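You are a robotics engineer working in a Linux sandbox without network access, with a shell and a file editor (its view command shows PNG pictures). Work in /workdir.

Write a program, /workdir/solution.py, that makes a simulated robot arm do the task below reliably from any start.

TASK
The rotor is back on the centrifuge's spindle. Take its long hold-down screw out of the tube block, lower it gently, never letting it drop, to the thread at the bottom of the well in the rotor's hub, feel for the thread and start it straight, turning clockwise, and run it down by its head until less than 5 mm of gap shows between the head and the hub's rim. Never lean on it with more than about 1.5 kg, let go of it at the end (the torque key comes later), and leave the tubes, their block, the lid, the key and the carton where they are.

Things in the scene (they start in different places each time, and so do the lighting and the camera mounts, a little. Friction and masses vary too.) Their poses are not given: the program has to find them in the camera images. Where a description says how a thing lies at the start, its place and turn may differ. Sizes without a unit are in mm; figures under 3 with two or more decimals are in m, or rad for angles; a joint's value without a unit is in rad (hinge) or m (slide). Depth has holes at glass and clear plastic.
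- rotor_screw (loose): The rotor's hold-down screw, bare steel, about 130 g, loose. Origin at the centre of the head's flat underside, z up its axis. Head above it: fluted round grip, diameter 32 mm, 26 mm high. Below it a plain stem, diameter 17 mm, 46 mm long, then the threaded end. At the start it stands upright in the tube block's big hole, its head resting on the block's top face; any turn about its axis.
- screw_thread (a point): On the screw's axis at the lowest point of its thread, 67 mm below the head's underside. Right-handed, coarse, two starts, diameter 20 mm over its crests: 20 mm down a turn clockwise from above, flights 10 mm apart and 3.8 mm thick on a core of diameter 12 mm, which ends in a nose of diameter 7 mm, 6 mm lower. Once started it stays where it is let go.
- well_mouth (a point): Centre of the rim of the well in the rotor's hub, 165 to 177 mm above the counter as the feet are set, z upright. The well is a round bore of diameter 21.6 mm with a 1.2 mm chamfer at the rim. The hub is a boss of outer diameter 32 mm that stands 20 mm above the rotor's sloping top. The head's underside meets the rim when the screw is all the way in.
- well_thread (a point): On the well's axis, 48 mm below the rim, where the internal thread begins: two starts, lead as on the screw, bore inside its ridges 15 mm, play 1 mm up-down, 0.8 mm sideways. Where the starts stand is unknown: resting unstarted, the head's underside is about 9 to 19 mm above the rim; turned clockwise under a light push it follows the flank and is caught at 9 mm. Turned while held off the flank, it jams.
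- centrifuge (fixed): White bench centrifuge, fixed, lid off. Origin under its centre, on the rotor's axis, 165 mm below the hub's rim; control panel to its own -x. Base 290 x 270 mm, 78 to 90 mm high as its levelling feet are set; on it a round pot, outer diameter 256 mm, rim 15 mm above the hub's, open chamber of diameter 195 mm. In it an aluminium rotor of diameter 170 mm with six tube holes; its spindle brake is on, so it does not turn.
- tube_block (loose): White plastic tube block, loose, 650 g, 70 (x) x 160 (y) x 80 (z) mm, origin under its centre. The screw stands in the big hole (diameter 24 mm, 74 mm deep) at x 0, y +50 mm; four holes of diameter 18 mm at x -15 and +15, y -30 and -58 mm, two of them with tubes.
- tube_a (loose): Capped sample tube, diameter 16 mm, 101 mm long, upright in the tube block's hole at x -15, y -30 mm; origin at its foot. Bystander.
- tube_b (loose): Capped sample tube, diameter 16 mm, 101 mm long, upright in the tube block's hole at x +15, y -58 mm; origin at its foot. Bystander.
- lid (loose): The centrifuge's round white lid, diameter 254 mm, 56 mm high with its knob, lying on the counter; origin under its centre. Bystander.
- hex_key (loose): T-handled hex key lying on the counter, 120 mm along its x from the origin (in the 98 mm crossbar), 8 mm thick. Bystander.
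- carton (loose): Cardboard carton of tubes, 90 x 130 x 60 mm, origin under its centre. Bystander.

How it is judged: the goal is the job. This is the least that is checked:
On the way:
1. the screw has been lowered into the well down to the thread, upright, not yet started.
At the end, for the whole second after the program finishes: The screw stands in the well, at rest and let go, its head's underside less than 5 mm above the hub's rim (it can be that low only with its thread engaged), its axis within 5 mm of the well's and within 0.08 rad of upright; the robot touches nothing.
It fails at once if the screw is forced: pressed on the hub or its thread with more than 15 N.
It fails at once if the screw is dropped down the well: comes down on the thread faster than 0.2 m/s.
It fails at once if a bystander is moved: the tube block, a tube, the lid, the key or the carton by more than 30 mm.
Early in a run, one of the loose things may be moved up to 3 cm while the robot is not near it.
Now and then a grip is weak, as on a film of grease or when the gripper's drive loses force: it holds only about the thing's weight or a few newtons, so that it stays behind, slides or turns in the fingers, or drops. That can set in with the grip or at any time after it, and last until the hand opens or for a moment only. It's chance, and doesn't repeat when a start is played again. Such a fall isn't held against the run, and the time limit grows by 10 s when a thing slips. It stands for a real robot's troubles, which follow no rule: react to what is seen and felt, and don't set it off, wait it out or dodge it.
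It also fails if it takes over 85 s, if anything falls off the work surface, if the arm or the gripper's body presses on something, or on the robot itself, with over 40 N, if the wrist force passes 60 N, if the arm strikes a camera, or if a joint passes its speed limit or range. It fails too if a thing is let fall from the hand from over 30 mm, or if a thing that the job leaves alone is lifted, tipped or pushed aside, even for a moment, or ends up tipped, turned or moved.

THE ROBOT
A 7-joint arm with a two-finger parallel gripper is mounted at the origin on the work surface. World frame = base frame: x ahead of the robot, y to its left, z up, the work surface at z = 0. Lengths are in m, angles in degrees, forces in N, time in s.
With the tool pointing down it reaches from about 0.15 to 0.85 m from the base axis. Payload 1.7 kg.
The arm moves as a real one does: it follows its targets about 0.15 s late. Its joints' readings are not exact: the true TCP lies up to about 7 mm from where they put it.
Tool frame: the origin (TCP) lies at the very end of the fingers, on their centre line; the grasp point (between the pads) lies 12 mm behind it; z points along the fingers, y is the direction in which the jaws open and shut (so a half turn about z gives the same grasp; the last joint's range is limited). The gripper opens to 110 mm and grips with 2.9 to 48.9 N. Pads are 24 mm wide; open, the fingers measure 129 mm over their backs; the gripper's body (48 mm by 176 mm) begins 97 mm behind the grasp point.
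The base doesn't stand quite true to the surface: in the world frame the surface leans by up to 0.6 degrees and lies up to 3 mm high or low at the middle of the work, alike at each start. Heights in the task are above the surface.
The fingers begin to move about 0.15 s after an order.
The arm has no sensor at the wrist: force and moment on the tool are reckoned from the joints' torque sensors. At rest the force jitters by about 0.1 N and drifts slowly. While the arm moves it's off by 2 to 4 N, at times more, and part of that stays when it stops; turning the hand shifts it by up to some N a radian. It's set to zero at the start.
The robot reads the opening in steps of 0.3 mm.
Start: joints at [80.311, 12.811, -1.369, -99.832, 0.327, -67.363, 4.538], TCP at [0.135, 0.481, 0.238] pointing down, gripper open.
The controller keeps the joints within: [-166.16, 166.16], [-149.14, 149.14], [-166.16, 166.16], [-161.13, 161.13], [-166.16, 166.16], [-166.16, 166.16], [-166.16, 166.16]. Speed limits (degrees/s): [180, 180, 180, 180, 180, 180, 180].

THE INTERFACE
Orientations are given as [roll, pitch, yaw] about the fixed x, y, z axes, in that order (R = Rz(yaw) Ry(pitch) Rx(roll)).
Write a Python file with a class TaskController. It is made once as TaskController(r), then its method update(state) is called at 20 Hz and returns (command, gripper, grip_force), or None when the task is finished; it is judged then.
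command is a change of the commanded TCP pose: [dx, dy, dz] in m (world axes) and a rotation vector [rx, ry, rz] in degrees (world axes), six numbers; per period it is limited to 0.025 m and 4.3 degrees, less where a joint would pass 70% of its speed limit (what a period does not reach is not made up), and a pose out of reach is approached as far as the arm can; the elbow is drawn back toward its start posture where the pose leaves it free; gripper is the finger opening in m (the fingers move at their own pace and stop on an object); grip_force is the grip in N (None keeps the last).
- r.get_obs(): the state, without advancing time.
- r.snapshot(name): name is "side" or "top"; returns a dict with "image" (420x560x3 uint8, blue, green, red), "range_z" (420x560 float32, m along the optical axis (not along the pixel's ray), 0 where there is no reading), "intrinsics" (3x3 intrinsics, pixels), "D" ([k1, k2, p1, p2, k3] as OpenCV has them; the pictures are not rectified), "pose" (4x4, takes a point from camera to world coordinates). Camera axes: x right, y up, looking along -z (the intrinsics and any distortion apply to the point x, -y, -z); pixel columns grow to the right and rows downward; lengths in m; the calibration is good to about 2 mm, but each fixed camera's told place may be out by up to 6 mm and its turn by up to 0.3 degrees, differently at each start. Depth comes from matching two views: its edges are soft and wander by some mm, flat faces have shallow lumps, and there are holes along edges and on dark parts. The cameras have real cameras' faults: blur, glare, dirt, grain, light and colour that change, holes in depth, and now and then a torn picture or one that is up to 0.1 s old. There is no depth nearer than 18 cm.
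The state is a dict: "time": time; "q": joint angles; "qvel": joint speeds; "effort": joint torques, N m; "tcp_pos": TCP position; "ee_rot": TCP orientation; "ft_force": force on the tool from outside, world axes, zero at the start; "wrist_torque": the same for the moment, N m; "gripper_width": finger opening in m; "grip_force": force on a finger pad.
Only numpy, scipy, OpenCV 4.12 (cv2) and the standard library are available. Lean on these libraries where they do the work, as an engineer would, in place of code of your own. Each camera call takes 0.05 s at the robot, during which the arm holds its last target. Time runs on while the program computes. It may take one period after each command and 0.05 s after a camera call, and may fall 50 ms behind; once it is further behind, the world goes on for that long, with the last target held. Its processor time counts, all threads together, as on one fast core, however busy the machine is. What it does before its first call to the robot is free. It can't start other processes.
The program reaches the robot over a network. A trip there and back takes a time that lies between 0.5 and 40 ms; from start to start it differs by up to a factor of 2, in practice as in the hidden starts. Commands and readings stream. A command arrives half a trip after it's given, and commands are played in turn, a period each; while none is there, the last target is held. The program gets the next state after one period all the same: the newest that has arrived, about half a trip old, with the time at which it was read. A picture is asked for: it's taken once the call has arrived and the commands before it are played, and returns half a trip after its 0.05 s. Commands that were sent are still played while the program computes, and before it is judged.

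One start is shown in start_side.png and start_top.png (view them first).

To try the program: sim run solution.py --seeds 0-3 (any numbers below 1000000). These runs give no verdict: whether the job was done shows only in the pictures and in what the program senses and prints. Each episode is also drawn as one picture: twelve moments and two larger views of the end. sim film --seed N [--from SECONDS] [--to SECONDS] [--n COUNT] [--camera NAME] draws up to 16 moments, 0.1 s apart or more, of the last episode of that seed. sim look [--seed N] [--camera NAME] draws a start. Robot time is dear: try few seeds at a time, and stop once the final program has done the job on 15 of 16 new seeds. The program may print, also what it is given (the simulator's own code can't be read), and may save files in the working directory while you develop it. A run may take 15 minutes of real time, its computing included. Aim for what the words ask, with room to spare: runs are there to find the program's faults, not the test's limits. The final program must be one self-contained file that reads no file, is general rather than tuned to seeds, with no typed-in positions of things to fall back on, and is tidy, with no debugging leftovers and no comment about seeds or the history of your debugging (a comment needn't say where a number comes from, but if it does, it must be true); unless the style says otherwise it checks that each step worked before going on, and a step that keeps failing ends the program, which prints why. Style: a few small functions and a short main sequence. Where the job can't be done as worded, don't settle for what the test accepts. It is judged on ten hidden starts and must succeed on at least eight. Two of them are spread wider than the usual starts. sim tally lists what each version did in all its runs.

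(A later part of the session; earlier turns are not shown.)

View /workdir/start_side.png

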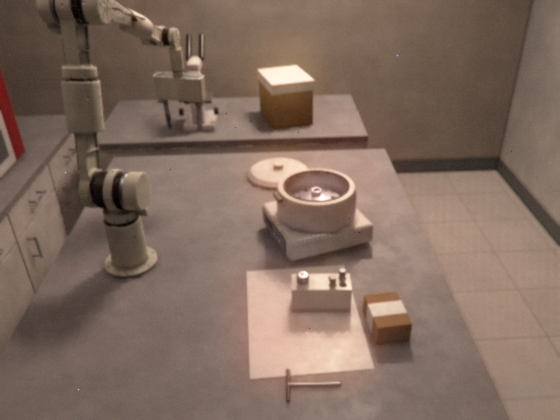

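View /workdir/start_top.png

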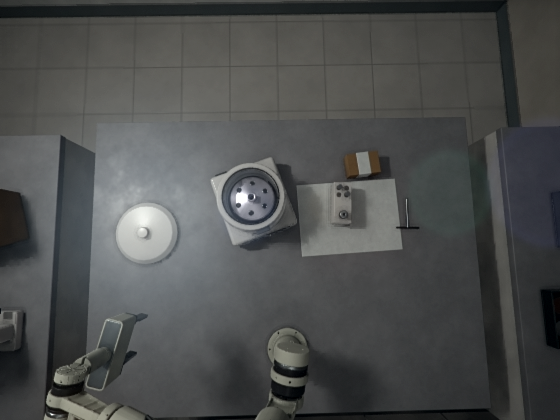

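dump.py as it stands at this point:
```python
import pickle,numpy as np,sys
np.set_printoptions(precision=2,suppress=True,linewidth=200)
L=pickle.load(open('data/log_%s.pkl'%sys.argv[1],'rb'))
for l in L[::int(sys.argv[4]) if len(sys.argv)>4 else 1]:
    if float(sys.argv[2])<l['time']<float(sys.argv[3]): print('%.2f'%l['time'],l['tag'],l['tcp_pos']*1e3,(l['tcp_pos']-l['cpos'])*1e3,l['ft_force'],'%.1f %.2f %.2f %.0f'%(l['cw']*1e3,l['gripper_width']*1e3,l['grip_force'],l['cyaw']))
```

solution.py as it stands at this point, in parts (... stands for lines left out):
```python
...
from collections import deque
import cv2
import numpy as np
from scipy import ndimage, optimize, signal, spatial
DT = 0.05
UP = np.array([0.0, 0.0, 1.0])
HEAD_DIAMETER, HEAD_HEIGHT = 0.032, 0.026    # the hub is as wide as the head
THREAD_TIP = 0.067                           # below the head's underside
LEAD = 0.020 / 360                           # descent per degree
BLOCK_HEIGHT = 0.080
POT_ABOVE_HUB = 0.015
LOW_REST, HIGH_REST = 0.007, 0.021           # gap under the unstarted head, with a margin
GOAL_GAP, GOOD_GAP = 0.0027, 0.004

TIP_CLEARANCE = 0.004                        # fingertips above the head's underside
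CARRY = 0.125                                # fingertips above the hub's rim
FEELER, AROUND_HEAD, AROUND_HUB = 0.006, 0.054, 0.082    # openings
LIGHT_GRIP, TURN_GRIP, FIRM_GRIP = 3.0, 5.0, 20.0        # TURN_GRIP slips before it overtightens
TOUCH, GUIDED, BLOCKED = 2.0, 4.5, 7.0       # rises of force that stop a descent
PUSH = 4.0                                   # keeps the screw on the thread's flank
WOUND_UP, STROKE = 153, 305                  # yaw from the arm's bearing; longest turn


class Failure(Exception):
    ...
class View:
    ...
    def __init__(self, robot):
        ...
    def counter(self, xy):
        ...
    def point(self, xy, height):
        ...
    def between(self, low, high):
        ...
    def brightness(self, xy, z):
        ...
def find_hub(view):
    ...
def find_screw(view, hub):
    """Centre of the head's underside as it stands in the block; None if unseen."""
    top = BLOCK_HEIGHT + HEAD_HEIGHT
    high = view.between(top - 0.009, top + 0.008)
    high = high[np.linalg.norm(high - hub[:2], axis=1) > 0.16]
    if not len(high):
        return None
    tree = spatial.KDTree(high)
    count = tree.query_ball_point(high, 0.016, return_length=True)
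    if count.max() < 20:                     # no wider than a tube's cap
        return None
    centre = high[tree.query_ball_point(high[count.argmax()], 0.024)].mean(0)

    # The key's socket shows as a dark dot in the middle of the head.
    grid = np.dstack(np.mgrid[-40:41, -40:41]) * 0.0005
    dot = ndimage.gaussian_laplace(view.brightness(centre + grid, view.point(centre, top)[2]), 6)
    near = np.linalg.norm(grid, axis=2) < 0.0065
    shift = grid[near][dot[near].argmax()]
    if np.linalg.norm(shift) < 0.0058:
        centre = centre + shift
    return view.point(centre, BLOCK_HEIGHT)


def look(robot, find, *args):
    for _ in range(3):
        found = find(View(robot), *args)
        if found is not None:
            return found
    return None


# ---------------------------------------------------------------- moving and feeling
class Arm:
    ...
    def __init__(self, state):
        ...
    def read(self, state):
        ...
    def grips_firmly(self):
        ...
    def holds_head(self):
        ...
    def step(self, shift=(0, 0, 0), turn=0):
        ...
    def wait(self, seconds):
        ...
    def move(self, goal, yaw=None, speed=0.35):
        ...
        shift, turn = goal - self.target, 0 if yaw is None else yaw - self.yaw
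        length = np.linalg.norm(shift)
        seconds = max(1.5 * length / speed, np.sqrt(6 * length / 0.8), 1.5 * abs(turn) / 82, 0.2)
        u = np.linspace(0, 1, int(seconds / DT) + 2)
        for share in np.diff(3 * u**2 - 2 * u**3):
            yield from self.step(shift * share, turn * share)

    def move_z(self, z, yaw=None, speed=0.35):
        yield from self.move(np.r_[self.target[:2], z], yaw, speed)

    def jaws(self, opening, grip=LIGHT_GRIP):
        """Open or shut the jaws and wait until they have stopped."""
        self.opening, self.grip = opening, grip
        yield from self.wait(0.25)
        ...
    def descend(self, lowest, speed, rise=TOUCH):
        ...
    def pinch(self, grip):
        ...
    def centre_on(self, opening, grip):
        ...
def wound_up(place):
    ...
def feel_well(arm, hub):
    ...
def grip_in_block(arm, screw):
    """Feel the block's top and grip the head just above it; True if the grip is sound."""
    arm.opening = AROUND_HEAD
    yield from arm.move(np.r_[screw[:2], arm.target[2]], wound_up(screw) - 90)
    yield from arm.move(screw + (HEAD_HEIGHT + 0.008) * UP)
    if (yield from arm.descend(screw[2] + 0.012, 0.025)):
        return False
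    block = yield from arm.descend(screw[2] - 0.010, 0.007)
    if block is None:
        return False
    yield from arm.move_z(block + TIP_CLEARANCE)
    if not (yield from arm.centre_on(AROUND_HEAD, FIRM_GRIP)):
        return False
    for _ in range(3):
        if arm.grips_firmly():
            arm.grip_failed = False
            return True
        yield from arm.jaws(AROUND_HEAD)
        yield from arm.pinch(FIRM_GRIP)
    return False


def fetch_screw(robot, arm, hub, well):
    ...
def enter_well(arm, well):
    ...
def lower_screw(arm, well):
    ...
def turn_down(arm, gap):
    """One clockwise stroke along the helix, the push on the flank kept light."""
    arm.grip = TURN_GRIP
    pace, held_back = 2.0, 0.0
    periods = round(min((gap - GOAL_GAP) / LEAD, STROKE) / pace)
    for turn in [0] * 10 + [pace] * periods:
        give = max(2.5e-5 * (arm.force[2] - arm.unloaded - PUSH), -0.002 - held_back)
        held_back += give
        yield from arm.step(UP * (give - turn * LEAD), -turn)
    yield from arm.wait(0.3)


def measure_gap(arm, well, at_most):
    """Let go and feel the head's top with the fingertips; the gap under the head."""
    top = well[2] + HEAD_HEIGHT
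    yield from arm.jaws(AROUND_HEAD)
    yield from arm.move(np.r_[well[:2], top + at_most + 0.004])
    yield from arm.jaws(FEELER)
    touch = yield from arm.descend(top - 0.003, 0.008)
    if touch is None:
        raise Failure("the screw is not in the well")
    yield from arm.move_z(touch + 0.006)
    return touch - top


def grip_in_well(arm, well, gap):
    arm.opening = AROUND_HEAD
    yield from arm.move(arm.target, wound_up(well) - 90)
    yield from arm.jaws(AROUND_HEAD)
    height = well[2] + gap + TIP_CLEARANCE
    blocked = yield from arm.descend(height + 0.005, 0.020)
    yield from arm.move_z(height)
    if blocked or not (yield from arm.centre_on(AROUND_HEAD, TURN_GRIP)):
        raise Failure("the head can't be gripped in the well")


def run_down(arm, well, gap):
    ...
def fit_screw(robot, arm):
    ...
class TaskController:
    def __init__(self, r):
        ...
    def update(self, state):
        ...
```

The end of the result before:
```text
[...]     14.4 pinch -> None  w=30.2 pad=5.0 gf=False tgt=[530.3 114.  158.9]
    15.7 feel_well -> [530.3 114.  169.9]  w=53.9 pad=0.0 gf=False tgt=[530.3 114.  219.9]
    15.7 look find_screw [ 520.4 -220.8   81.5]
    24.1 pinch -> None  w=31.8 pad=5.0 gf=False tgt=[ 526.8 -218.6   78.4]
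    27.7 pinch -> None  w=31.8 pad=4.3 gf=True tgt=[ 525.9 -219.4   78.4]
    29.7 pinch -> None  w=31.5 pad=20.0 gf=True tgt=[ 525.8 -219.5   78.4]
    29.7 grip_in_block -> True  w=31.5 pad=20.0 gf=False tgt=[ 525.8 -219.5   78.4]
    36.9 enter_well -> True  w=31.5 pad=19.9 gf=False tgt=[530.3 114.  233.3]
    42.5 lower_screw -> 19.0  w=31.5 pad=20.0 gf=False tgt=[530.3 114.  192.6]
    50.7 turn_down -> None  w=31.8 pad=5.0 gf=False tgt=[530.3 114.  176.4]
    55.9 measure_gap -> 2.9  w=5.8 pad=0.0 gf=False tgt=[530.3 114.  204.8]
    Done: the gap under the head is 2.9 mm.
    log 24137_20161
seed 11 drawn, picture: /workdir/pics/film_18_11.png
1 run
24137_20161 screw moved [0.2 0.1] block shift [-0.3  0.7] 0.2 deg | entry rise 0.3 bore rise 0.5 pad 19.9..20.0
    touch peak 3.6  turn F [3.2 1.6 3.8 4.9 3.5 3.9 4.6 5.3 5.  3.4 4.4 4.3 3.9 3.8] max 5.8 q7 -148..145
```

```bash
cd /workdir; python3 - <<'E'
s=open('solution.py').read()
s=s.replace('''    for _ in range(3):
        if arm.grips_firmly():
            arm.grip_failed = False
            return True
        yield from arm.jaws(AROUND_HEAD)
        yield from arm.pinch(FIRM_GRIP)
    return False
''','''    for _ in range(2):
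        if not arm.grips_firmly():
            yield from arm.jaws(AROUND_HEAD)
            yield from arm.pinch(FIRM_GRIP)
    arm.grip_failed = not arm.grips_firmly()
    return not arm.grip_failed
''')
s=s.replace("# TURN_GRIP slips before it overtightens","# TURN_GRIP limits the torque")
s=s.replace("top + at_most + 0.004","top + at_most + 0.006")
s=s.replace("count.max() < 20: ","count.max() < 22: ")
s=s.replace('''def look(robot, find, *args):
''','''def look(robot, find, *args):
    """Try a finder on fresh pictures; None if it keeps finding nothing."""
''')
s=s.replace('''def grip_in_well(arm, well, gap):
''','''def grip_in_well(arm, well, gap):
    """Wind the wrist back and take the head again, centred."""
''')
s=s.replace('''    def move_z(self, z, yaw=None, speed=0.35):
        yield from self.move(np.r_[self.target[:2], z], yaw, speed)''','''    def move_z(self, z, speed=0.35):
        yield from self.move(np.r_[self.target[:2], z], speed=speed)''')
s=s.replace('''    pace, held_back = 2.0, 0.0
''','''    pace = 2.0                               # degrees a period
    held_back = 0.0                          # height over the helix; at most 2 mm under it
''')
s=s.replace('''    for turn in [0] * 10 + [pace] * periods:
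''','''    for turn in [0] * 10 + [pace] * periods:     # the push builds up before the turn
''')
open('solution.py','w').write(s)
E
sed -n 1,40p solution.py; sed -n 225,400p solution.py; sim run solution.py --seeds 100-103
```

```text
"""Fit the hold-down screw of a centrifuge's rotor.

The top camera finds the hub and the screw. The fingers then feel for the hub, which
places the well exactly and tells how far camera and arm disagree. The screw is centred
in the hand, lowered until the thread is felt, and turned down under a light push. The
gap under its head is checked by touch.

Steps are generators that yield one command a period. Units: m, degrees, N, s.
"""
from collections import deque

import cv2
import numpy as np
from scipy import ndimage, optimize, signal, spatial

DT = 0.05
UP = np.array([0.0, 0.0, 1.0])

HEAD_DIAMETER, HEAD_HEIGHT = 0.032, 0.026    # the hub is as wide as the head
THREAD_TIP = 0.067                           # below the head's underside
LEAD = 0.020 / 360                           # descent per degree
BLOCK_HEIGHT = 0.080
POT_ABOVE_HUB = 0.015
LOW_REST, HIGH_REST = 0.007, 0.021           # gap under the unstarted head, with a margin
GOAL_GAP, GOOD_GAP = 0.0027, 0.004

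TIP_CLEARANCE = 0.004                        # fingertips above the head's underside
CARRY = 0.125                                # fingertips above the hub's rim
FEELER, AROUND_HEAD, AROUND_HUB = 0.006, 0.054, 0.082    # openings
LIGHT_GRIP, TURN_GRIP, FIRM_GRIP = 3.0, 5.0, 20.0        # TURN_GRIP limits the torque
TOUCH, GUIDED, BLOCKED = 2.0, 4.5, 7.0       # rises of force that stop a descent
PUSH = 4.0                                   # keeps the screw on the thread's flank
WOUND_UP, STROKE = 153, 305                  # yaw from the arm's bearing; longest turn


class Failure(Exception):
    """A step has failed for good."""


# ---------------------------------------------------------------- seeing
        yield from self.pinch(TURN_GRIP)
        yield from self.jaws(opening)
        yield from self.move(self.target, self.yaw + 90)
        yield from self.pinch(grip)
        return self.holds_head()


def wound_up(place):
    """The yaw at a place that leaves the last joint a full clockwise stroke."""
    return np.degrees(np.arctan2(place[1], place[0])) + WOUND_UP


# ---------------------------------------------------------------- the steps of the job

def feel_well(arm, hub):
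    """The well's mouth in the arm's own coordinates."""
    arm.opening = FEELER
    yield from arm.move(hub + 0.06 * UP, wound_up(hub) - 90)
    yield from arm.move(hub + 0.018 * UP)
    rim = yield from arm.descend(hub[2] - 0.018, 0.008)
    if rim is None:
        raise Failure("the hub was not felt where it was seen")
    yield from arm.move_z(rim + 0.004)
    yield from arm.jaws(AROUND_HUB)
    blocked = yield from arm.descend(rim - 0.007, 0.020)
    if blocked or not (yield from arm.centre_on(AROUND_HUB, TURN_GRIP)):
        raise Failure("the jaws did not close on the hub")
    well = np.r_[arm.target[:2], rim]
    yield from arm.jaws(AROUND_HEAD)
    yield from arm.move(well + 0.05 * UP)
    return well


def grip_in_block(arm, screw):
    """Feel the block's top and grip the head just above it; True if the grip is sound."""
    arm.opening = AROUND_HEAD
    yield from arm.move(np.r_[screw[:2], arm.target[2]], wound_up(screw) - 90)
    yield from arm.move(screw + (HEAD_HEIGHT + 0.008) * UP)
    if (yield from arm.descend(screw[2] + 0.012, 0.025)):
        return False
    block = yield from arm.descend(screw[2] - 0.010, 0.007)
    if block is None:
        return False
    yield from arm.move_z(block + TIP_CLEARANCE)
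    if not (yield from arm.centre_on(AROUND_HEAD, FIRM_GRIP)):
        return False
    for _ in range(2):
        if not arm.grips_firmly():
            yield from arm.jaws(AROUND_HEAD)
            yield from arm.pinch(FIRM_GRIP)
    arm.grip_failed = not arm.grips_firmly()
    return not arm.grip_failed


def fetch_screw(robot, arm, hub, well):
    """Bring the screw over the well, going back for it as long as it is seen in the block."""
    for _ in range(4):
        seen = look(robot, find_screw, hub)
        if seen is None:
            raise Failure("the screw is neither in the hand nor to be seen in the block")
        if not (yield from grip_in_block(arm, seen + well - hub)):
            yield from arm.jaws(AROUND_HEAD)
        yield from arm.move_z(well[2] + CARRY, speed=0.15)
        yield from arm.move(well + CARRY * UP, wound_up(well))
        if arm.holds_head():
            return
    raise Failure("the screw will not stay in the hand")


def enter_well(arm, well):
    """Get the thread's tip past the hub's rim; True if it went in without a search."""
    level = well[2] + TIP_CLEARANCE + THREAD_TIP
    angles = np.radians(np.arange(0, 360, 60))
    for shift in [np.zeros(2), *0.002 * np.c_[np.cos(angles), np.sin(angles)]]:
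        hover = level + (HEAD_HEIGHT if arm.grip_failed else 0.005)    # it may hang lower
        yield from arm.move(np.r_[well[:2] + shift, hover], speed=0.08)
        if not (yield from arm.descend(level - 0.006, 0.006, GUIDED)):
            return not shift.any()
        yield from arm.move_z(hover)
    raise Failure("the screw keeps landing on the hub's rim")


def lower_screw(arm, well):
    """Lower the screw onto the thread; the gap under its head, None if the hand can't tell."""
    centred = yield from enter_well(arm, well)
    for _ in range(3):
        touch = yield from arm.descend(well[2] + 0.002, 0.008)
        if touch is None or not arm.holds_head():
            return None
        gap = touch - TIP_CLEARANCE - well[2]
        if gap < HIGH_REST:
            return gap if centred and gap > LOW_REST and not arm.grip_failed else None
        yield from arm.move_z(touch + 0.002)     # too high for the thread: feel again
    return None


def turn_down(arm, gap):
    """One clockwise stroke along the helix, the push on the flank kept light."""
    arm.grip = TURN_GRIP
    pace = 2.0                               # degrees a period
    held_back = 0.0                          # height over the helix; at most 2 mm under it
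    periods = round(min((gap - GOAL_GAP) / LEAD, STROKE) / pace)
    for turn in [0] * 10 + [pace] * periods:     # the push builds up before the turn
        give = max(2.5e-5 * (arm.force[2] - arm.unloaded - PUSH), -0.002 - held_back)
        held_back += give
        yield from arm.step(UP * (give - turn * LEAD), -turn)
    yield from arm.wait(0.3)


def measure_gap(arm, well, at_most):
    """Let go and feel the head's top with the fingertips; the gap under the head."""
    top = well[2] + HEAD_HEIGHT
    yield from arm.jaws(AROUND_HEAD)
    yield from arm.move(np.r_[well[:2], top + at_most + 0.006])
    yield from arm.jaws(FEELER)
    touch = yield from arm.descend(top - 0.003, 0.008)
    if touch is None:
        raise Failure("the screw is not in the well")
    yield from arm.move_z(touch + 0.006)
    return touch - top


def grip_in_well(arm, well, gap):
    """Wind the wrist back and take the head again, centred."""
    arm.opening = AROUND_HEAD
    yield from arm.move(arm.target, wound_up(well) - 90)
    yield from arm.jaws(AROUND_HEAD)
    height = well[2] + gap + TIP_CLEARANCE
    blocked = yield from arm.descend(height + 0.005, 0.020)
    yield from arm.move_z(height)
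    if blocked or not (yield from arm.centre_on(AROUND_HEAD, TURN_GRIP)):
        raise Failure("the head can't be gripped in the well")


def run_down(arm, well, gap):
    """Turn, measure and grip afresh until the head is down; the gap that is left."""
    for _ in range(4):
        if gap is not None:
            yield from turn_down(arm, gap)
        gap = yield from measure_gap(arm, well, gap or HIGH_REST)
        if gap < GOOD_GAP:
            return gap
        yield from grip_in_well(arm, well, gap)
    raise Failure("the screw does not go down")


def fit_screw(robot, arm):
    hub = look(robot, find_hub)
    if hub is None:
        raise Failure("the centrifuge is not to be seen")
    well = yield from feel_well(arm, hub)
    yield from fetch_screw(robot, arm, hub, well)
    gap = yield from lower_screw(arm, well)
    gap = yield from run_down(arm, well, gap)
    yield from arm.move(well + CARRY * UP)
    print(f"Done: the gap under the head is {gap * 1000:.1f} mm.")


class TaskController:
    def __init__(self, r):
        self.arm = Arm(r.get_obs())
        self.job = fit_screw(r, self.arm)

    def update(self, state):
        self.arm.read(state)
        try:
            return next(self.job, None)
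        except Failure as why:
            print(f"Stopped: {why}.")
            return None
seed 100: ran (52.96 s)
  peaks (forces smoothed over 0.04 s; joint_speed as a share of its limit): {'wrist_N': 11.28, 'joint_speed': 0.42}
  printed:
    Done: the gap under the head is 2.0 mm.
seed 101: ran (54.07 s)
  peaks (forces smoothed over 0.04 s; joint_speed as a share of its limit): {'wrist_N': 9.38, 'joint_speed': 0.42}
  printed:
    Done: the gap under the head is 1.8 mm.
seed 102: ran (56.74 s, 0.08 s of it while the program computed)
  peaks (forces smoothed over 0.04 s; joint_speed as a share of its limit): {'wrist_N': 14.72, 'joint_speed': 0.42}
  printed:
    Done: the gap under the head is 3.1 mm.
seed 103: ran (77.35 s, 0.07 s of it while the program computed)
  peaks (forces smoothed over 0.04 s; joint_speed as a share of its limit): {'wrist_N': 10.29, 'joint_speed': 0.44}
  printed:
    Done: the gap under the head is -0.1 mm.
seed 100 drawn, picture: /workdir/pics/film_22_100.png
seed 101 drawn, picture: /workdir/pics/film_22_101.png
seed 102 drawn, picture: /workdir/pics/film_22_102.png
seed 103 drawn, picture: /workdir/pics/film_22_103.png
4 run
```

View /workdir/pics/film_22_103.png

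```bash
cd /workdir; sim film --seed 103 --from 26 --to 74 --n 16
```

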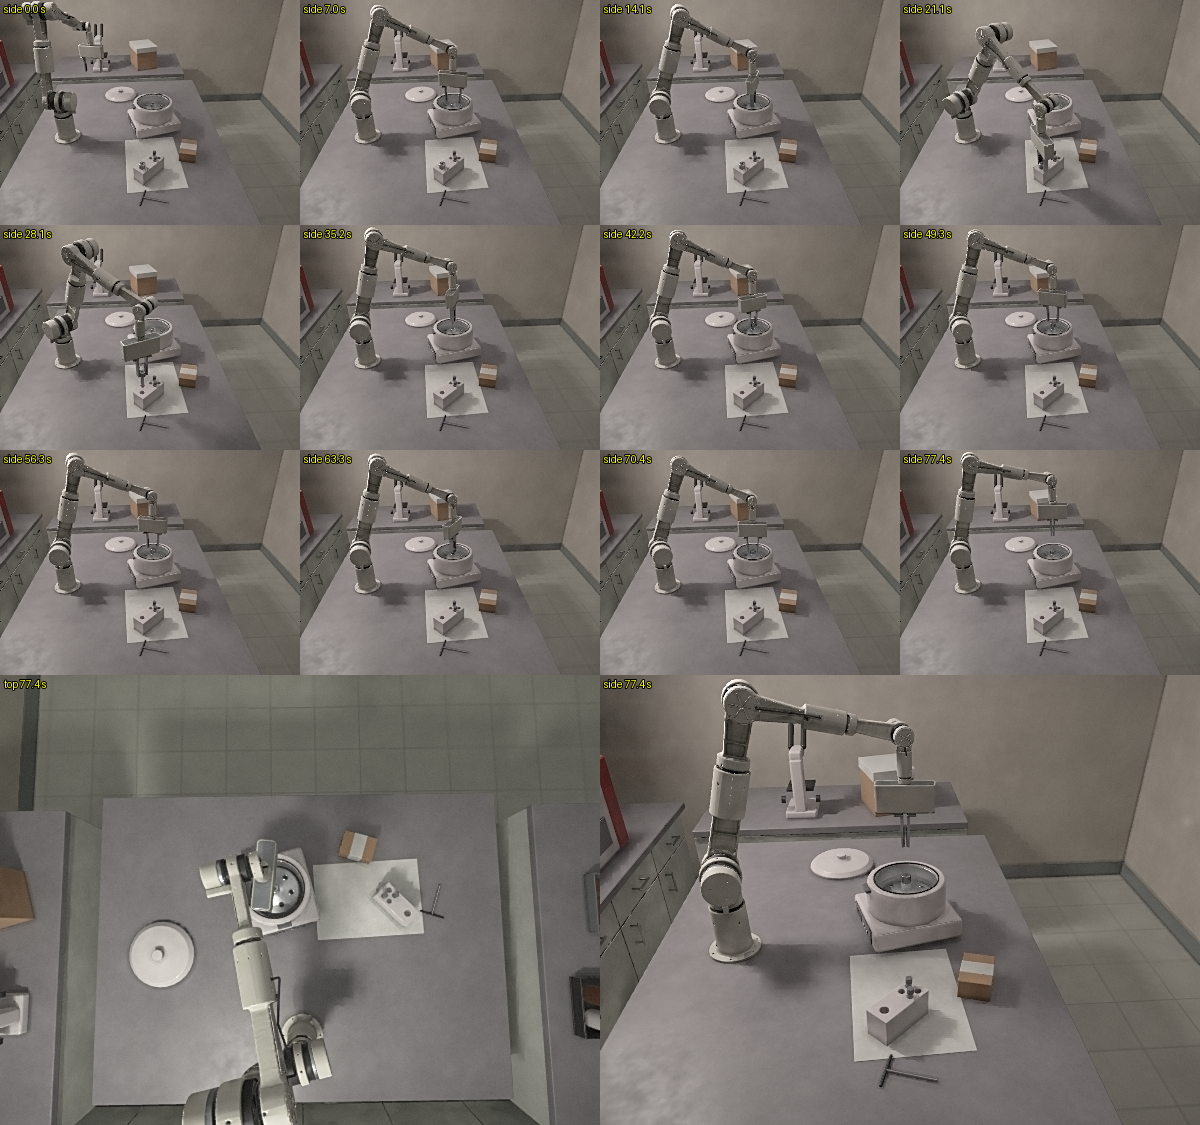

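```text
picture: /workdir/pics/part_1_103.png
```

View /workdir/pics/part_1_103.png

```bash
cd /workdir; cat solution.py hook.py > dev.py; sim run dev.py --seeds 102-103 | tee out2.txt;  python3 stats.py $(grep -o 'log [0-9_]*' out2.txt | cut -c5-)
```

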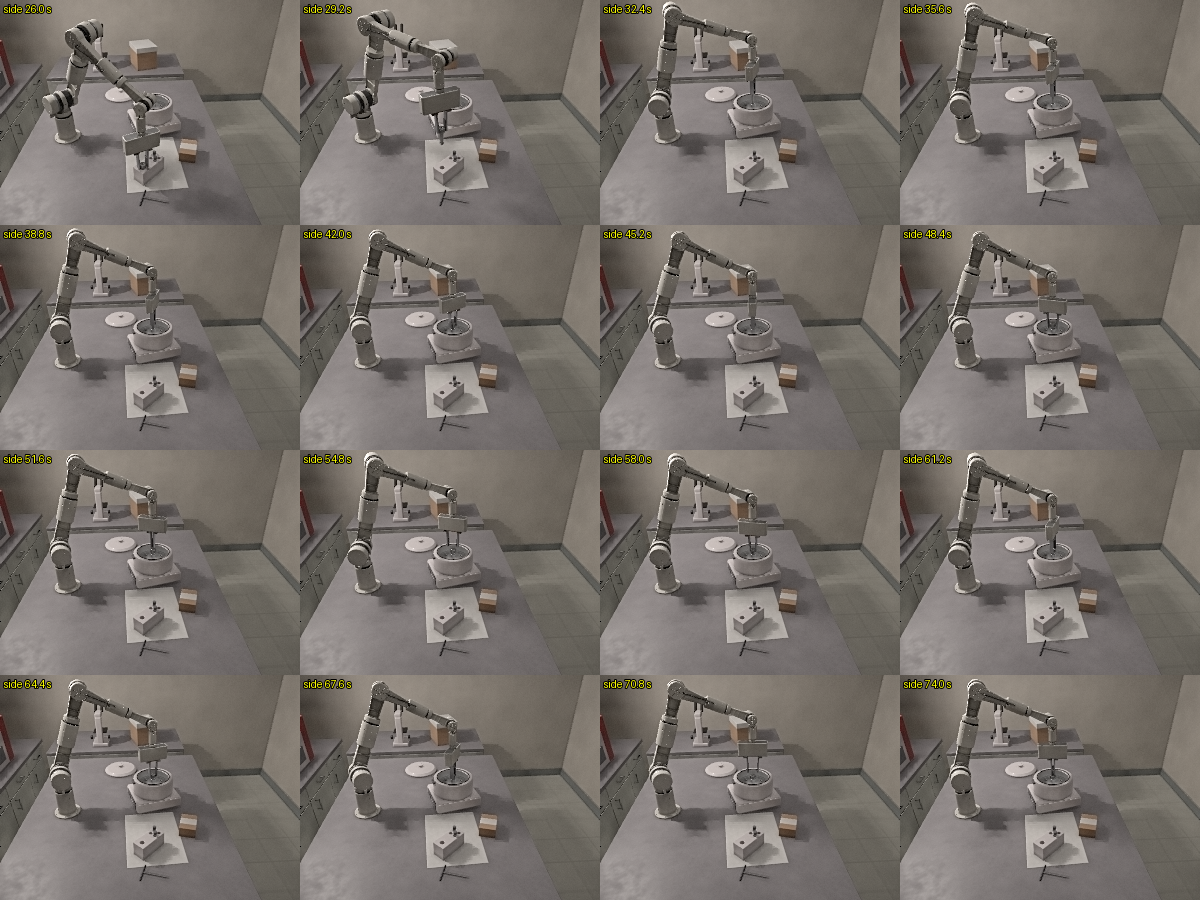

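```text
seed 102: ran (57.14 s)
  peaks (forces smoothed over 0.04 s; joint_speed as a share of its limit): {'wrist_N': 14.42, 'joint_speed': 0.42}
  printed:
    0.0 look find_hub [537.8 132.7 179.9]
    15.9 feel_well -> [533.  124.4 172.5]  w=53.9 pad=0.0 gf=False tgt=[533.  124.4 222.5]
    15.9 look find_screw [ 365.8 -227.1   81.8]
    27.8 grip_in_block -> True  w=31.5 pad=20.0 gf=False tgt=[ 360.5 -235.5   79.4]
    35.1 enter_well -> True  w=31.5 pad=20.0 gf=False tgt=[533.  124.4 235.9]
    40.7 lower_screw -> 19.3  w=31.5 pad=20.0 gf=False tgt=[533.  124.4 195.5]
    49.0 turn_down -> None  w=31.8 pad=5.0 gf=False tgt=[533.  124.4 179.6]
    54.5 measure_gap -> 3.1  w=5.8 pad=0.0 gf=False tgt=[533.  124.4 207.6]
    Done: the gap under the head is 3.1 mm.
    log 24425_25885
seed 103: ran (77.92 s, 0.12 s of it while the program computed)
  peaks (forces smoothed over 0.04 s; joint_speed as a share of its limit): {'wrist_N': 10.29, 'joint_speed': 0.44}
  printed:
    0.0 look find_hub [546.5  95.6 162. ]
    15.1 feel_well -> [544.7  81.1 164.5]  w=53.9 pad=0.0 gf=False tgt=[544.7  81.1 214.5]
    15.1 look find_screw [ 459.2 -389.6   67.9]
    26.9 grip_in_block -> True  w=31.5 pad=20.0 gf=False tgt=[ 457.  -404.2   76.5]
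    34.6 enter_well -> True  w=31.5 pad=20.0 gf=False tgt=[544.7  81.1 227.6]
    40.3 lower_screw -> 17.9  w=31.5 pad=20.0 gf=False tgt=[544.7  81.1 186.1]
    48.0 turn_down -> None  w=31.8 pad=5.0 gf=False tgt=[544.7  81.1 168.8]
    51.6 measure_gap -> 17.0  w=5.8 pad=0.0 gf=False tgt=[544.7  81.1 213.5]
    62.3 grip_in_well -> None  w=31.8 pad=5.0 gf=False tgt=[544.6  81.3 185.5]
    69.6 turn_down -> None  w=31.8 pad=5.0 gf=False tgt=[544.6  81.3 172. ]
    75.2 measure_gap -> -0.1  w=5.8 pad=0.0 gf=False tgt=[544.7  81.1 196.4]
    Done: the gap under the head is -0.1 mm.
    log 24466_25884
seed 102 drawn, picture: /workdir/pics/film_24_102.png
seed 103 drawn, picture: /workdir/pics/film_24_103.png
2 run
24425_25885 screw moved [-0.2  0.1] block shift [0.  0.1] 0.1 deg | entry rise 0.3 bore rise 0.5 pad 20.0..20.0
    touch peak 3.9  turn F [3.9 3.  5.5 5.1 5.1 4.6 4.2 3.9 3.6 4.8 4.  4.6 3.9 4.5] max 6.2 q7 -148..151
24466_25884 screw moved [0.1 0.3] block shift [-0. -0.] -0.0 deg | entry rise 2.1 bore rise 1.0 pad 20.0..20.0
    touch peak 2.8  turn F [2.  1.5 2.9 2.6 3.4 3.6 2.3 4.9 3.3 4.1 3.6 2.5 2.6 2.2 4.7 3.1 3.5 4.3 4.4 4.  2.6 3.9 3.6 4.5 3.4] max 6.3 q7 -149..124
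```

```bash
cd /workdir; python3 plot.py 24466_25884 31 76; python3 dump.py 24466_25884 39.8 52 3; python3 - <<'E'
import pickle,numpy as np
L=pickle.load(open('data/log_24425_25885.pkl','rb'))
F=np.array([l['ft_force'] for l in L]); d=np.linalg.norm(F[4:]-F[:-4],axis=1)
for k in np.argsort(-d)[:6]: print(round(L[k]['time'],2),L[k+2]['names'],d[k].round(1),L[k+4]['grip_force'])
E
```

View /workdir/pics/plot.png

```text
39.87 lower.des [544.72  81.15 189.28] [0.04 0.03 1.72] [-0.18  3.4   0.26] 6.0 31.52 19.96 161
40.02 lower.des [544.71  81.12 188.06] [0.04 0.01 1.7 ] [-0.2   3.43  0.49] 6.0 31.52 19.96 161
40.17 lower.des [544.8   81.17 187.03] [0.12 0.06 1.86] [-0.27  3.81  1.47] 6.0 31.52 19.96 161
40.32 lower.des [544.98  81.41 186.07] [ 0.3   0.29 -0.  ] [-0.56  4.27  3.22] 6.0 31.52 19.96 161
40.47 turn_ [544.76  81.12 185.61] [ 0.08  0.   -0.31] [-0.91  3.67  1.14] 6.0 31.85 4.99 161
40.62 turn_ [544.46  81.17 185.59] [-0.22  0.06 -0.06] [-0.67  3.76  1.1 ] 6.0 31.85 4.99 161
40.77 turn_ [544.4   81.13 185.65] [-0.28  0.02  0.24] [-0.77  3.9   1.01] 6.0 31.85 4.99 161
40.92 turn_ [544.36  81.09 185.66] [-0.32 -0.03  0.74] [-0.63  3.86  1.19] 6.0 31.85 4.99 157
41.07 turn_ [544.3   80.8  185.52] [-0.38 -0.32  1.12] [-0.97  2.88  2.84] 6.0 31.85 5.00 151
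41.22 turn_ [544.22  80.43 185.29] [-0.46 -0.68  1.31] [-1.37  2.57  3.86] 6.0 31.85 5.00 145
41.37 turn_ [544.15  80.41 184.91] [-0.52 -0.7   1.3 ] [-1.31  2.03  3.09] 6.0 31.85 5.00 139
41.52 turn_ [544.12  80.37 184.52] [-0.56 -0.74  1.34] [-0.19  2.12  2.6 ] 6.0 31.85 5.00 133
41.67 turn_ [544.09  80.29 184.09] [-0.59 -0.83  1.35] [-0.67  2.72  3.66] 6.0 31.85 5.00 127
41.82 turn_ [544.11  80.24 183.72] [-0.57 -0.87  1.37] [0.02 1.86 3.94] 6.0 31.85 5.00 121
41.97 turn_ [544.01  80.29 183.22] [-0.67 -0.82  1.21] [-0.61  1.86  4.05] 6.0 31.85 5.00 115
42.12 turn_ [544.    80.28 182.87] [-0.68 -0.83  1.22] [-1.74  1.14  3.63] 6.0 31.85 5.00 109
42.27 turn_ [543.93  80.29 182.47] [-0.75 -0.83  1.24] [-1.45  0.34  3.53] 6.0 31.85 5.00 103
42.42 turn_ [543.87  80.25 182.05] [-0.81 -0.86  1.19] [-0.47  0.5   4.51] 6.0 31.85 4.99 97
42.57 turn_ [543.84  80.22 181.63] [-0.84 -0.9   1.15] [0.19 0.69 3.45] 6.0 31.85 4.99 91
42.72 turn_ [543.8   80.2  181.22] [-0.87 -0.92  1.13] [0.11 0.62 4.16] 6.0 31.85 4.99 85
42.87 turn_ [543.93  80.34 180.88] [-0.75 -0.77  1.16] [ 0.76 -0.48  3.51] 6.0 31.85 4.99 79
43.02 turn_ [544.23  80.6  180.56] [-0.44 -0.51  1.22] [ 1.44 -0.36  3.28] 6.0 31.85 4.99 73
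43.17 turn_ [544.58  80.72 180.25] [-0.09 -0.39  1.32] [ 2.43 -0.65  4.32] 6.0 31.85 4.99 67
43.32 turn_ [544.58  80.7  179.92] [-0.1  -0.42  1.36] [0.92 0.08 4.36] 6.0 31.85 5.00 61
43.47 turn_ [544.36  80.52 179.49] [-0.31 -0.6   1.3 ] [0.45 0.18 4.36] 6.0 31.85 4.98 55
43.62 turn_ [544.25  80.46 179.13] [-0.43 -0.65  1.28] [ 0.72 -0.66  3.94] 6.0 31.85 4.98 49
43.77 turn_ [544.3   80.44 178.8 ] [-0.38 -0.67  1.29] [ 0.46 -0.89  4.08] 6.0 31.85 4.98 43
43.92 turn_ [544.47  80.39 178.44] [-0.21 -0.73  1.26] [ 1.29 -1.31  2.88] 6.0 31.85 4.98 37
44.07 turn_ [544.55  80.29 178.13] [-0.13 -0.82  1.28] [ 0.99 -1.11  3.29] 6.0 31.85 4.98 31
44.22 turn_ [544.41  80.31 177.81] [-0.27 -0.81  1.29] [-0.   -0.69  3.58] 6.0 31.85 4.98 25
44.37 turn_ [544.13  80.51 177.37] [-0.54 -0.6   1.19] [-0.82 -1.4   3.87] 6.0 31.85 4.99 19
44.52 turn_ [544.11  80.5  177.04] [-0.57 -0.61  1.18] [-1.24 -1.57  4.77] 6.0 31.85 4.99 13
44.67 turn_ [544.1   80.56 176.71] [-0.58 -0.55  1.16] [-1.34 -1.85  4.12] 6.0 31.85 4.99 7
44.82 turn_ [544.1   80.45 176.34] [-0.57 -0.66  1.13] [-1.25 -1.38  3.89] 6.0 31.85 4.99 1
44.97 turn_ [544.02  80.55 176.03] [-0.65 -0.57  1.18] [-1.73 -1.25  4.26] 6.0 31.85 5.00 -5
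45.12 turn_ [544.1   80.56 175.68] [-0.58 -0.55  1.17] [-1.93 -1.69  3.32] 6.0 31.85 5.00 -11
45.27 turn_ [544.09  80.45 175.39] [-0.59 -0.67  1.21] [-2.71 -1.41  4.34] 6.0 31.85 5.00 -17
45.42 turn_ [544.02  80.44 175.  ] [-0.66 -0.67  1.15] [-2.88 -1.68  4.35] 6.0 31.85 5.00 -23
45.57 turn_ [544.04  80.41 174.71] [-0.63 -0.7   1.19] [-3.16 -1.25  4.34] 6.0 31.85 5.00 -29
45.72 turn_ [544.02  80.43 174.33] [-0.66 -0.68  1.15] [-2.74 -0.37  4.01] 6.0 31.85 5.00 -35
45.87 turn_ [544.    80.44 173.99] [-0.68 -0.67  1.14] [-2.85 -0.63  4.48] 6.0 31.85 4.99 -41
46.02 turn_ [543.98  80.43 173.64] [-0.7  -0.68  1.12] [-3.28 -0.77  4.69] 6.0 31.85 4.99 -47
46.17 turn_ [543.94  80.4  173.28] [-0.74 -0.71  1.09] [-3.85 -1.22  4.27] 6.0 31.85 4.99 -53
46.32 turn_ [543.91  80.35 172.96] [-0.76 -0.76  1.11] [-4.51 -0.18  3.96] 6.0 31.85 4.99 -59
46.47 turn_ [543.9   80.35 172.63] [-0.78 -0.76  1.11] [-3.76 -0.36  3.88] 6.0 31.85 4.99 -65
46.62 turn_ [543.9   80.36 172.27] [-0.77 -0.75  1.09] [-3.09 -0.37  3.28] 6.0 31.85 4.99 -71
46.77 turn_ [543.88  80.38 171.91] [-0.8  -0.73  1.06] [-2.96 -0.31  3.22] 6.0 31.85 4.99 -77
46.92 turn_ [543.92  80.39 171.6 ] [-0.76 -0.72  1.08] [-2.8  -0.93  3.17] 6.0 31.85 4.99 -83
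47.07 turn_ [543.92  80.4  171.26] [-0.76 -0.72  1.08] [-3.36  0.1   2.93] 6.0 31.85 4.98 -89
47.22 turn_ [543.95  80.4  170.9 ] [-0.73 -0.71  1.05] [-2.62 -0.48  3.3 ] 6.0 31.85 4.98 -95
47.37 turn_ [543.96  80.37 170.58] [-0.71 -0.74  1.07] [-2.81  0.71  3.12] 6.0 31.85 4.98 -101
47.52 turn_ [544.11  80.52 170.27] [-0.57 -0.59  1.09] [-2.72  0.44  3.32] 6.0 31.85 4.98 -107
47.67 turn_ [544.35  80.76 169.97] [-0.33 -0.35  1.12] [-2.42  1.46  2.8 ] 6.0 31.85 4.98 -113
47.82 turn_ [544.63  80.84 169.75] [-0.05 -0.27  0.91] [-2.43  1.1   3.02] 6.0 31.85 4.99 -113
47.97 turn_ [544.89  80.95 169.5 ] [ 0.21 -0.16  0.66] [-3.43  0.56  5.85] 6.0 31.85 4.98 -113
48.12 measu.jaw [544.76  81.19 169.21] [0.08 0.08 0.36] [-3.12  0.57  4.73] 54.0 31.85 2.98 -113
48.27 measu.jaw [544.01  81.25 168.35] [-0.67  0.14 -0.49] [-3.4   0.76  0.38] 54.0 44.20 0.00 -113
48.42 measu.jaw [544.35  81.12 168.68] [-0.33  0.01 -0.17] [-3.47  0.56  0.16] 54.0 53.62 0.00 -113
48.57 measu.mov [544.58  81.1  169.01] [-0.1  -0.01 -0.73] [-3.55  0.71 -0.37] 54.0 53.95 0.00 -113
48.72 measu.mov [544.8   81.16 170.13] [  0.12   0.05 -10.52] [-3.89  0.56 -0.91] 54.0 53.95 0.00 -113
48.87 measu.mov [543.61  80.82 178.92] [ -1.07  -0.29 -18.33] [-4.84  1.3  -1.75] 54.0 53.95 0.00 -113
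49.02 measu.mov [544.72  81.18 195.56] [  0.04   0.06 -15.43] [-5.    0.31 -1.86] 54.0 53.95 0.00 -113
49.17 measu.jaw [545.14  81.27 209.71] [ 0.47  0.15 -4.66] [-4.56  0.63 -1.45] 6.0 53.95 0.00 -113
49.32 measu.jaw [545.    81.24 214.43] [0.32 0.12 0.06] [-5.07  1.   -1.52] 6.0 53.30 0.00 -113
49.47 measu.jaw [545.44  81.37 214.99] [0.76 0.26 0.62] [-5.03  1.25 -1.54] 6.0 33.80 0.00 -113
49.62 measu.jaw [545.05  81.22 214.8 ] [0.37 0.11 0.43] [-4.55  1.16 -1.7 ] 6.0 10.72 0.00 -113
49.77 measu.jaw [544.76  81.18 214.75] [0.08 0.07 0.38] [-4.65  0.9  -1.4 ] 6.0 6.17 0.00 -113
49.92 measu.des [544.56  81.16 214.71] [-0.11  0.05  0.34] [-4.57  0.99 -1.43] 6.0 5.85 0.00 -113
50.07 measu.des [544.46  81.08 214.74] [-0.22 -0.04  0.37] [-4.62  0.91 -1.29] 6.0 5.85 0.00 -113
50.22 measu.des [544.62  81.13 214.73] [-0.05  0.02  0.76] [-4.86  0.82 -1.45] 6.0 5.85 0.00 -113
50.37 measu.des [544.7   81.16 214.36] [0.02 0.05 1.59] [-4.93  0.69 -1.11] 6.0 5.85 0.00 -113
50.52 measu.des [544.69  81.19 213.25] [0.01 0.08 1.68] [-4.67  0.89 -0.66] 6.0 5.85 0.00 -113
50.67 measu.des [544.72  81.16 212.07] [0.04 0.05 1.69] [-4.53  1.06  0.05] 6.0 5.85 0.00 -113
50.82 measu.des [544.7   81.18 210.83] [0.02 0.06 1.66] [-4.45  0.81  0.36] 6.0 5.85 0.00 -113
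50.97 measu.des [544.73  81.14 209.65] [0.05 0.02 1.68] [-4.38  0.86  0.65] 6.0 5.85 0.00 -113
51.12 measu.des [544.73  81.18 208.44] [0.05 0.07 1.67] [-4.46  0.9   0.8 ] 6.0 5.85 0.00 -113
51.27 measu.des [544.84  81.21 207.46] [0.17 0.09 1.89] [-4.94  0.83  3.6 ] 6.0 5.85 1.44 -113
51.42 measu.mov [544.88  81.19 206.78] [ 0.21  0.08 -2.6 ] [-4.71  0.15  0.31] 6.0 5.85 0.00 -113
51.57 measu.mov [543.77  80.93 208.35] [-0.91 -0.19 -5.11] [-4.06  0.41 -0.06] 6.0 5.85 0.00 -113
51.72 grip_.mov [544.49  81.02 212.77] [-0.19 -0.09 -0.69] [-3.82  0.22 -1.09] 54.0 5.85 0.00 -111
51.87 grip_.mov [544.89  81.17 213.83] [0.21 0.05 0.37] [-4.3   0.88 -1.76] 54.0 18.52 0.00 -108
22.48 ['fetch_screw', 'grip_in_block', 'move_z', 'move'] 16.3 0.0
22.27 ['fetch_screw', 'grip_in_block', 'descend'] 15.6 7.602425474183008
22.52 ['fetch_screw', 'grip_in_block', 'move_z', 'move'] 13.9 0.0
22.32 ['fetch_screw', 'grip_in_block', 'descend'] 12.7 6.233508341639041
22.43 ['fetch_screw', 'grip_in_block', 'move_z', 'move'] 11.4 0.015652436491251365
22.23 ['fetch_screw', 'grip_in_block', 'descend'] 11.1 5.421500322263455
```

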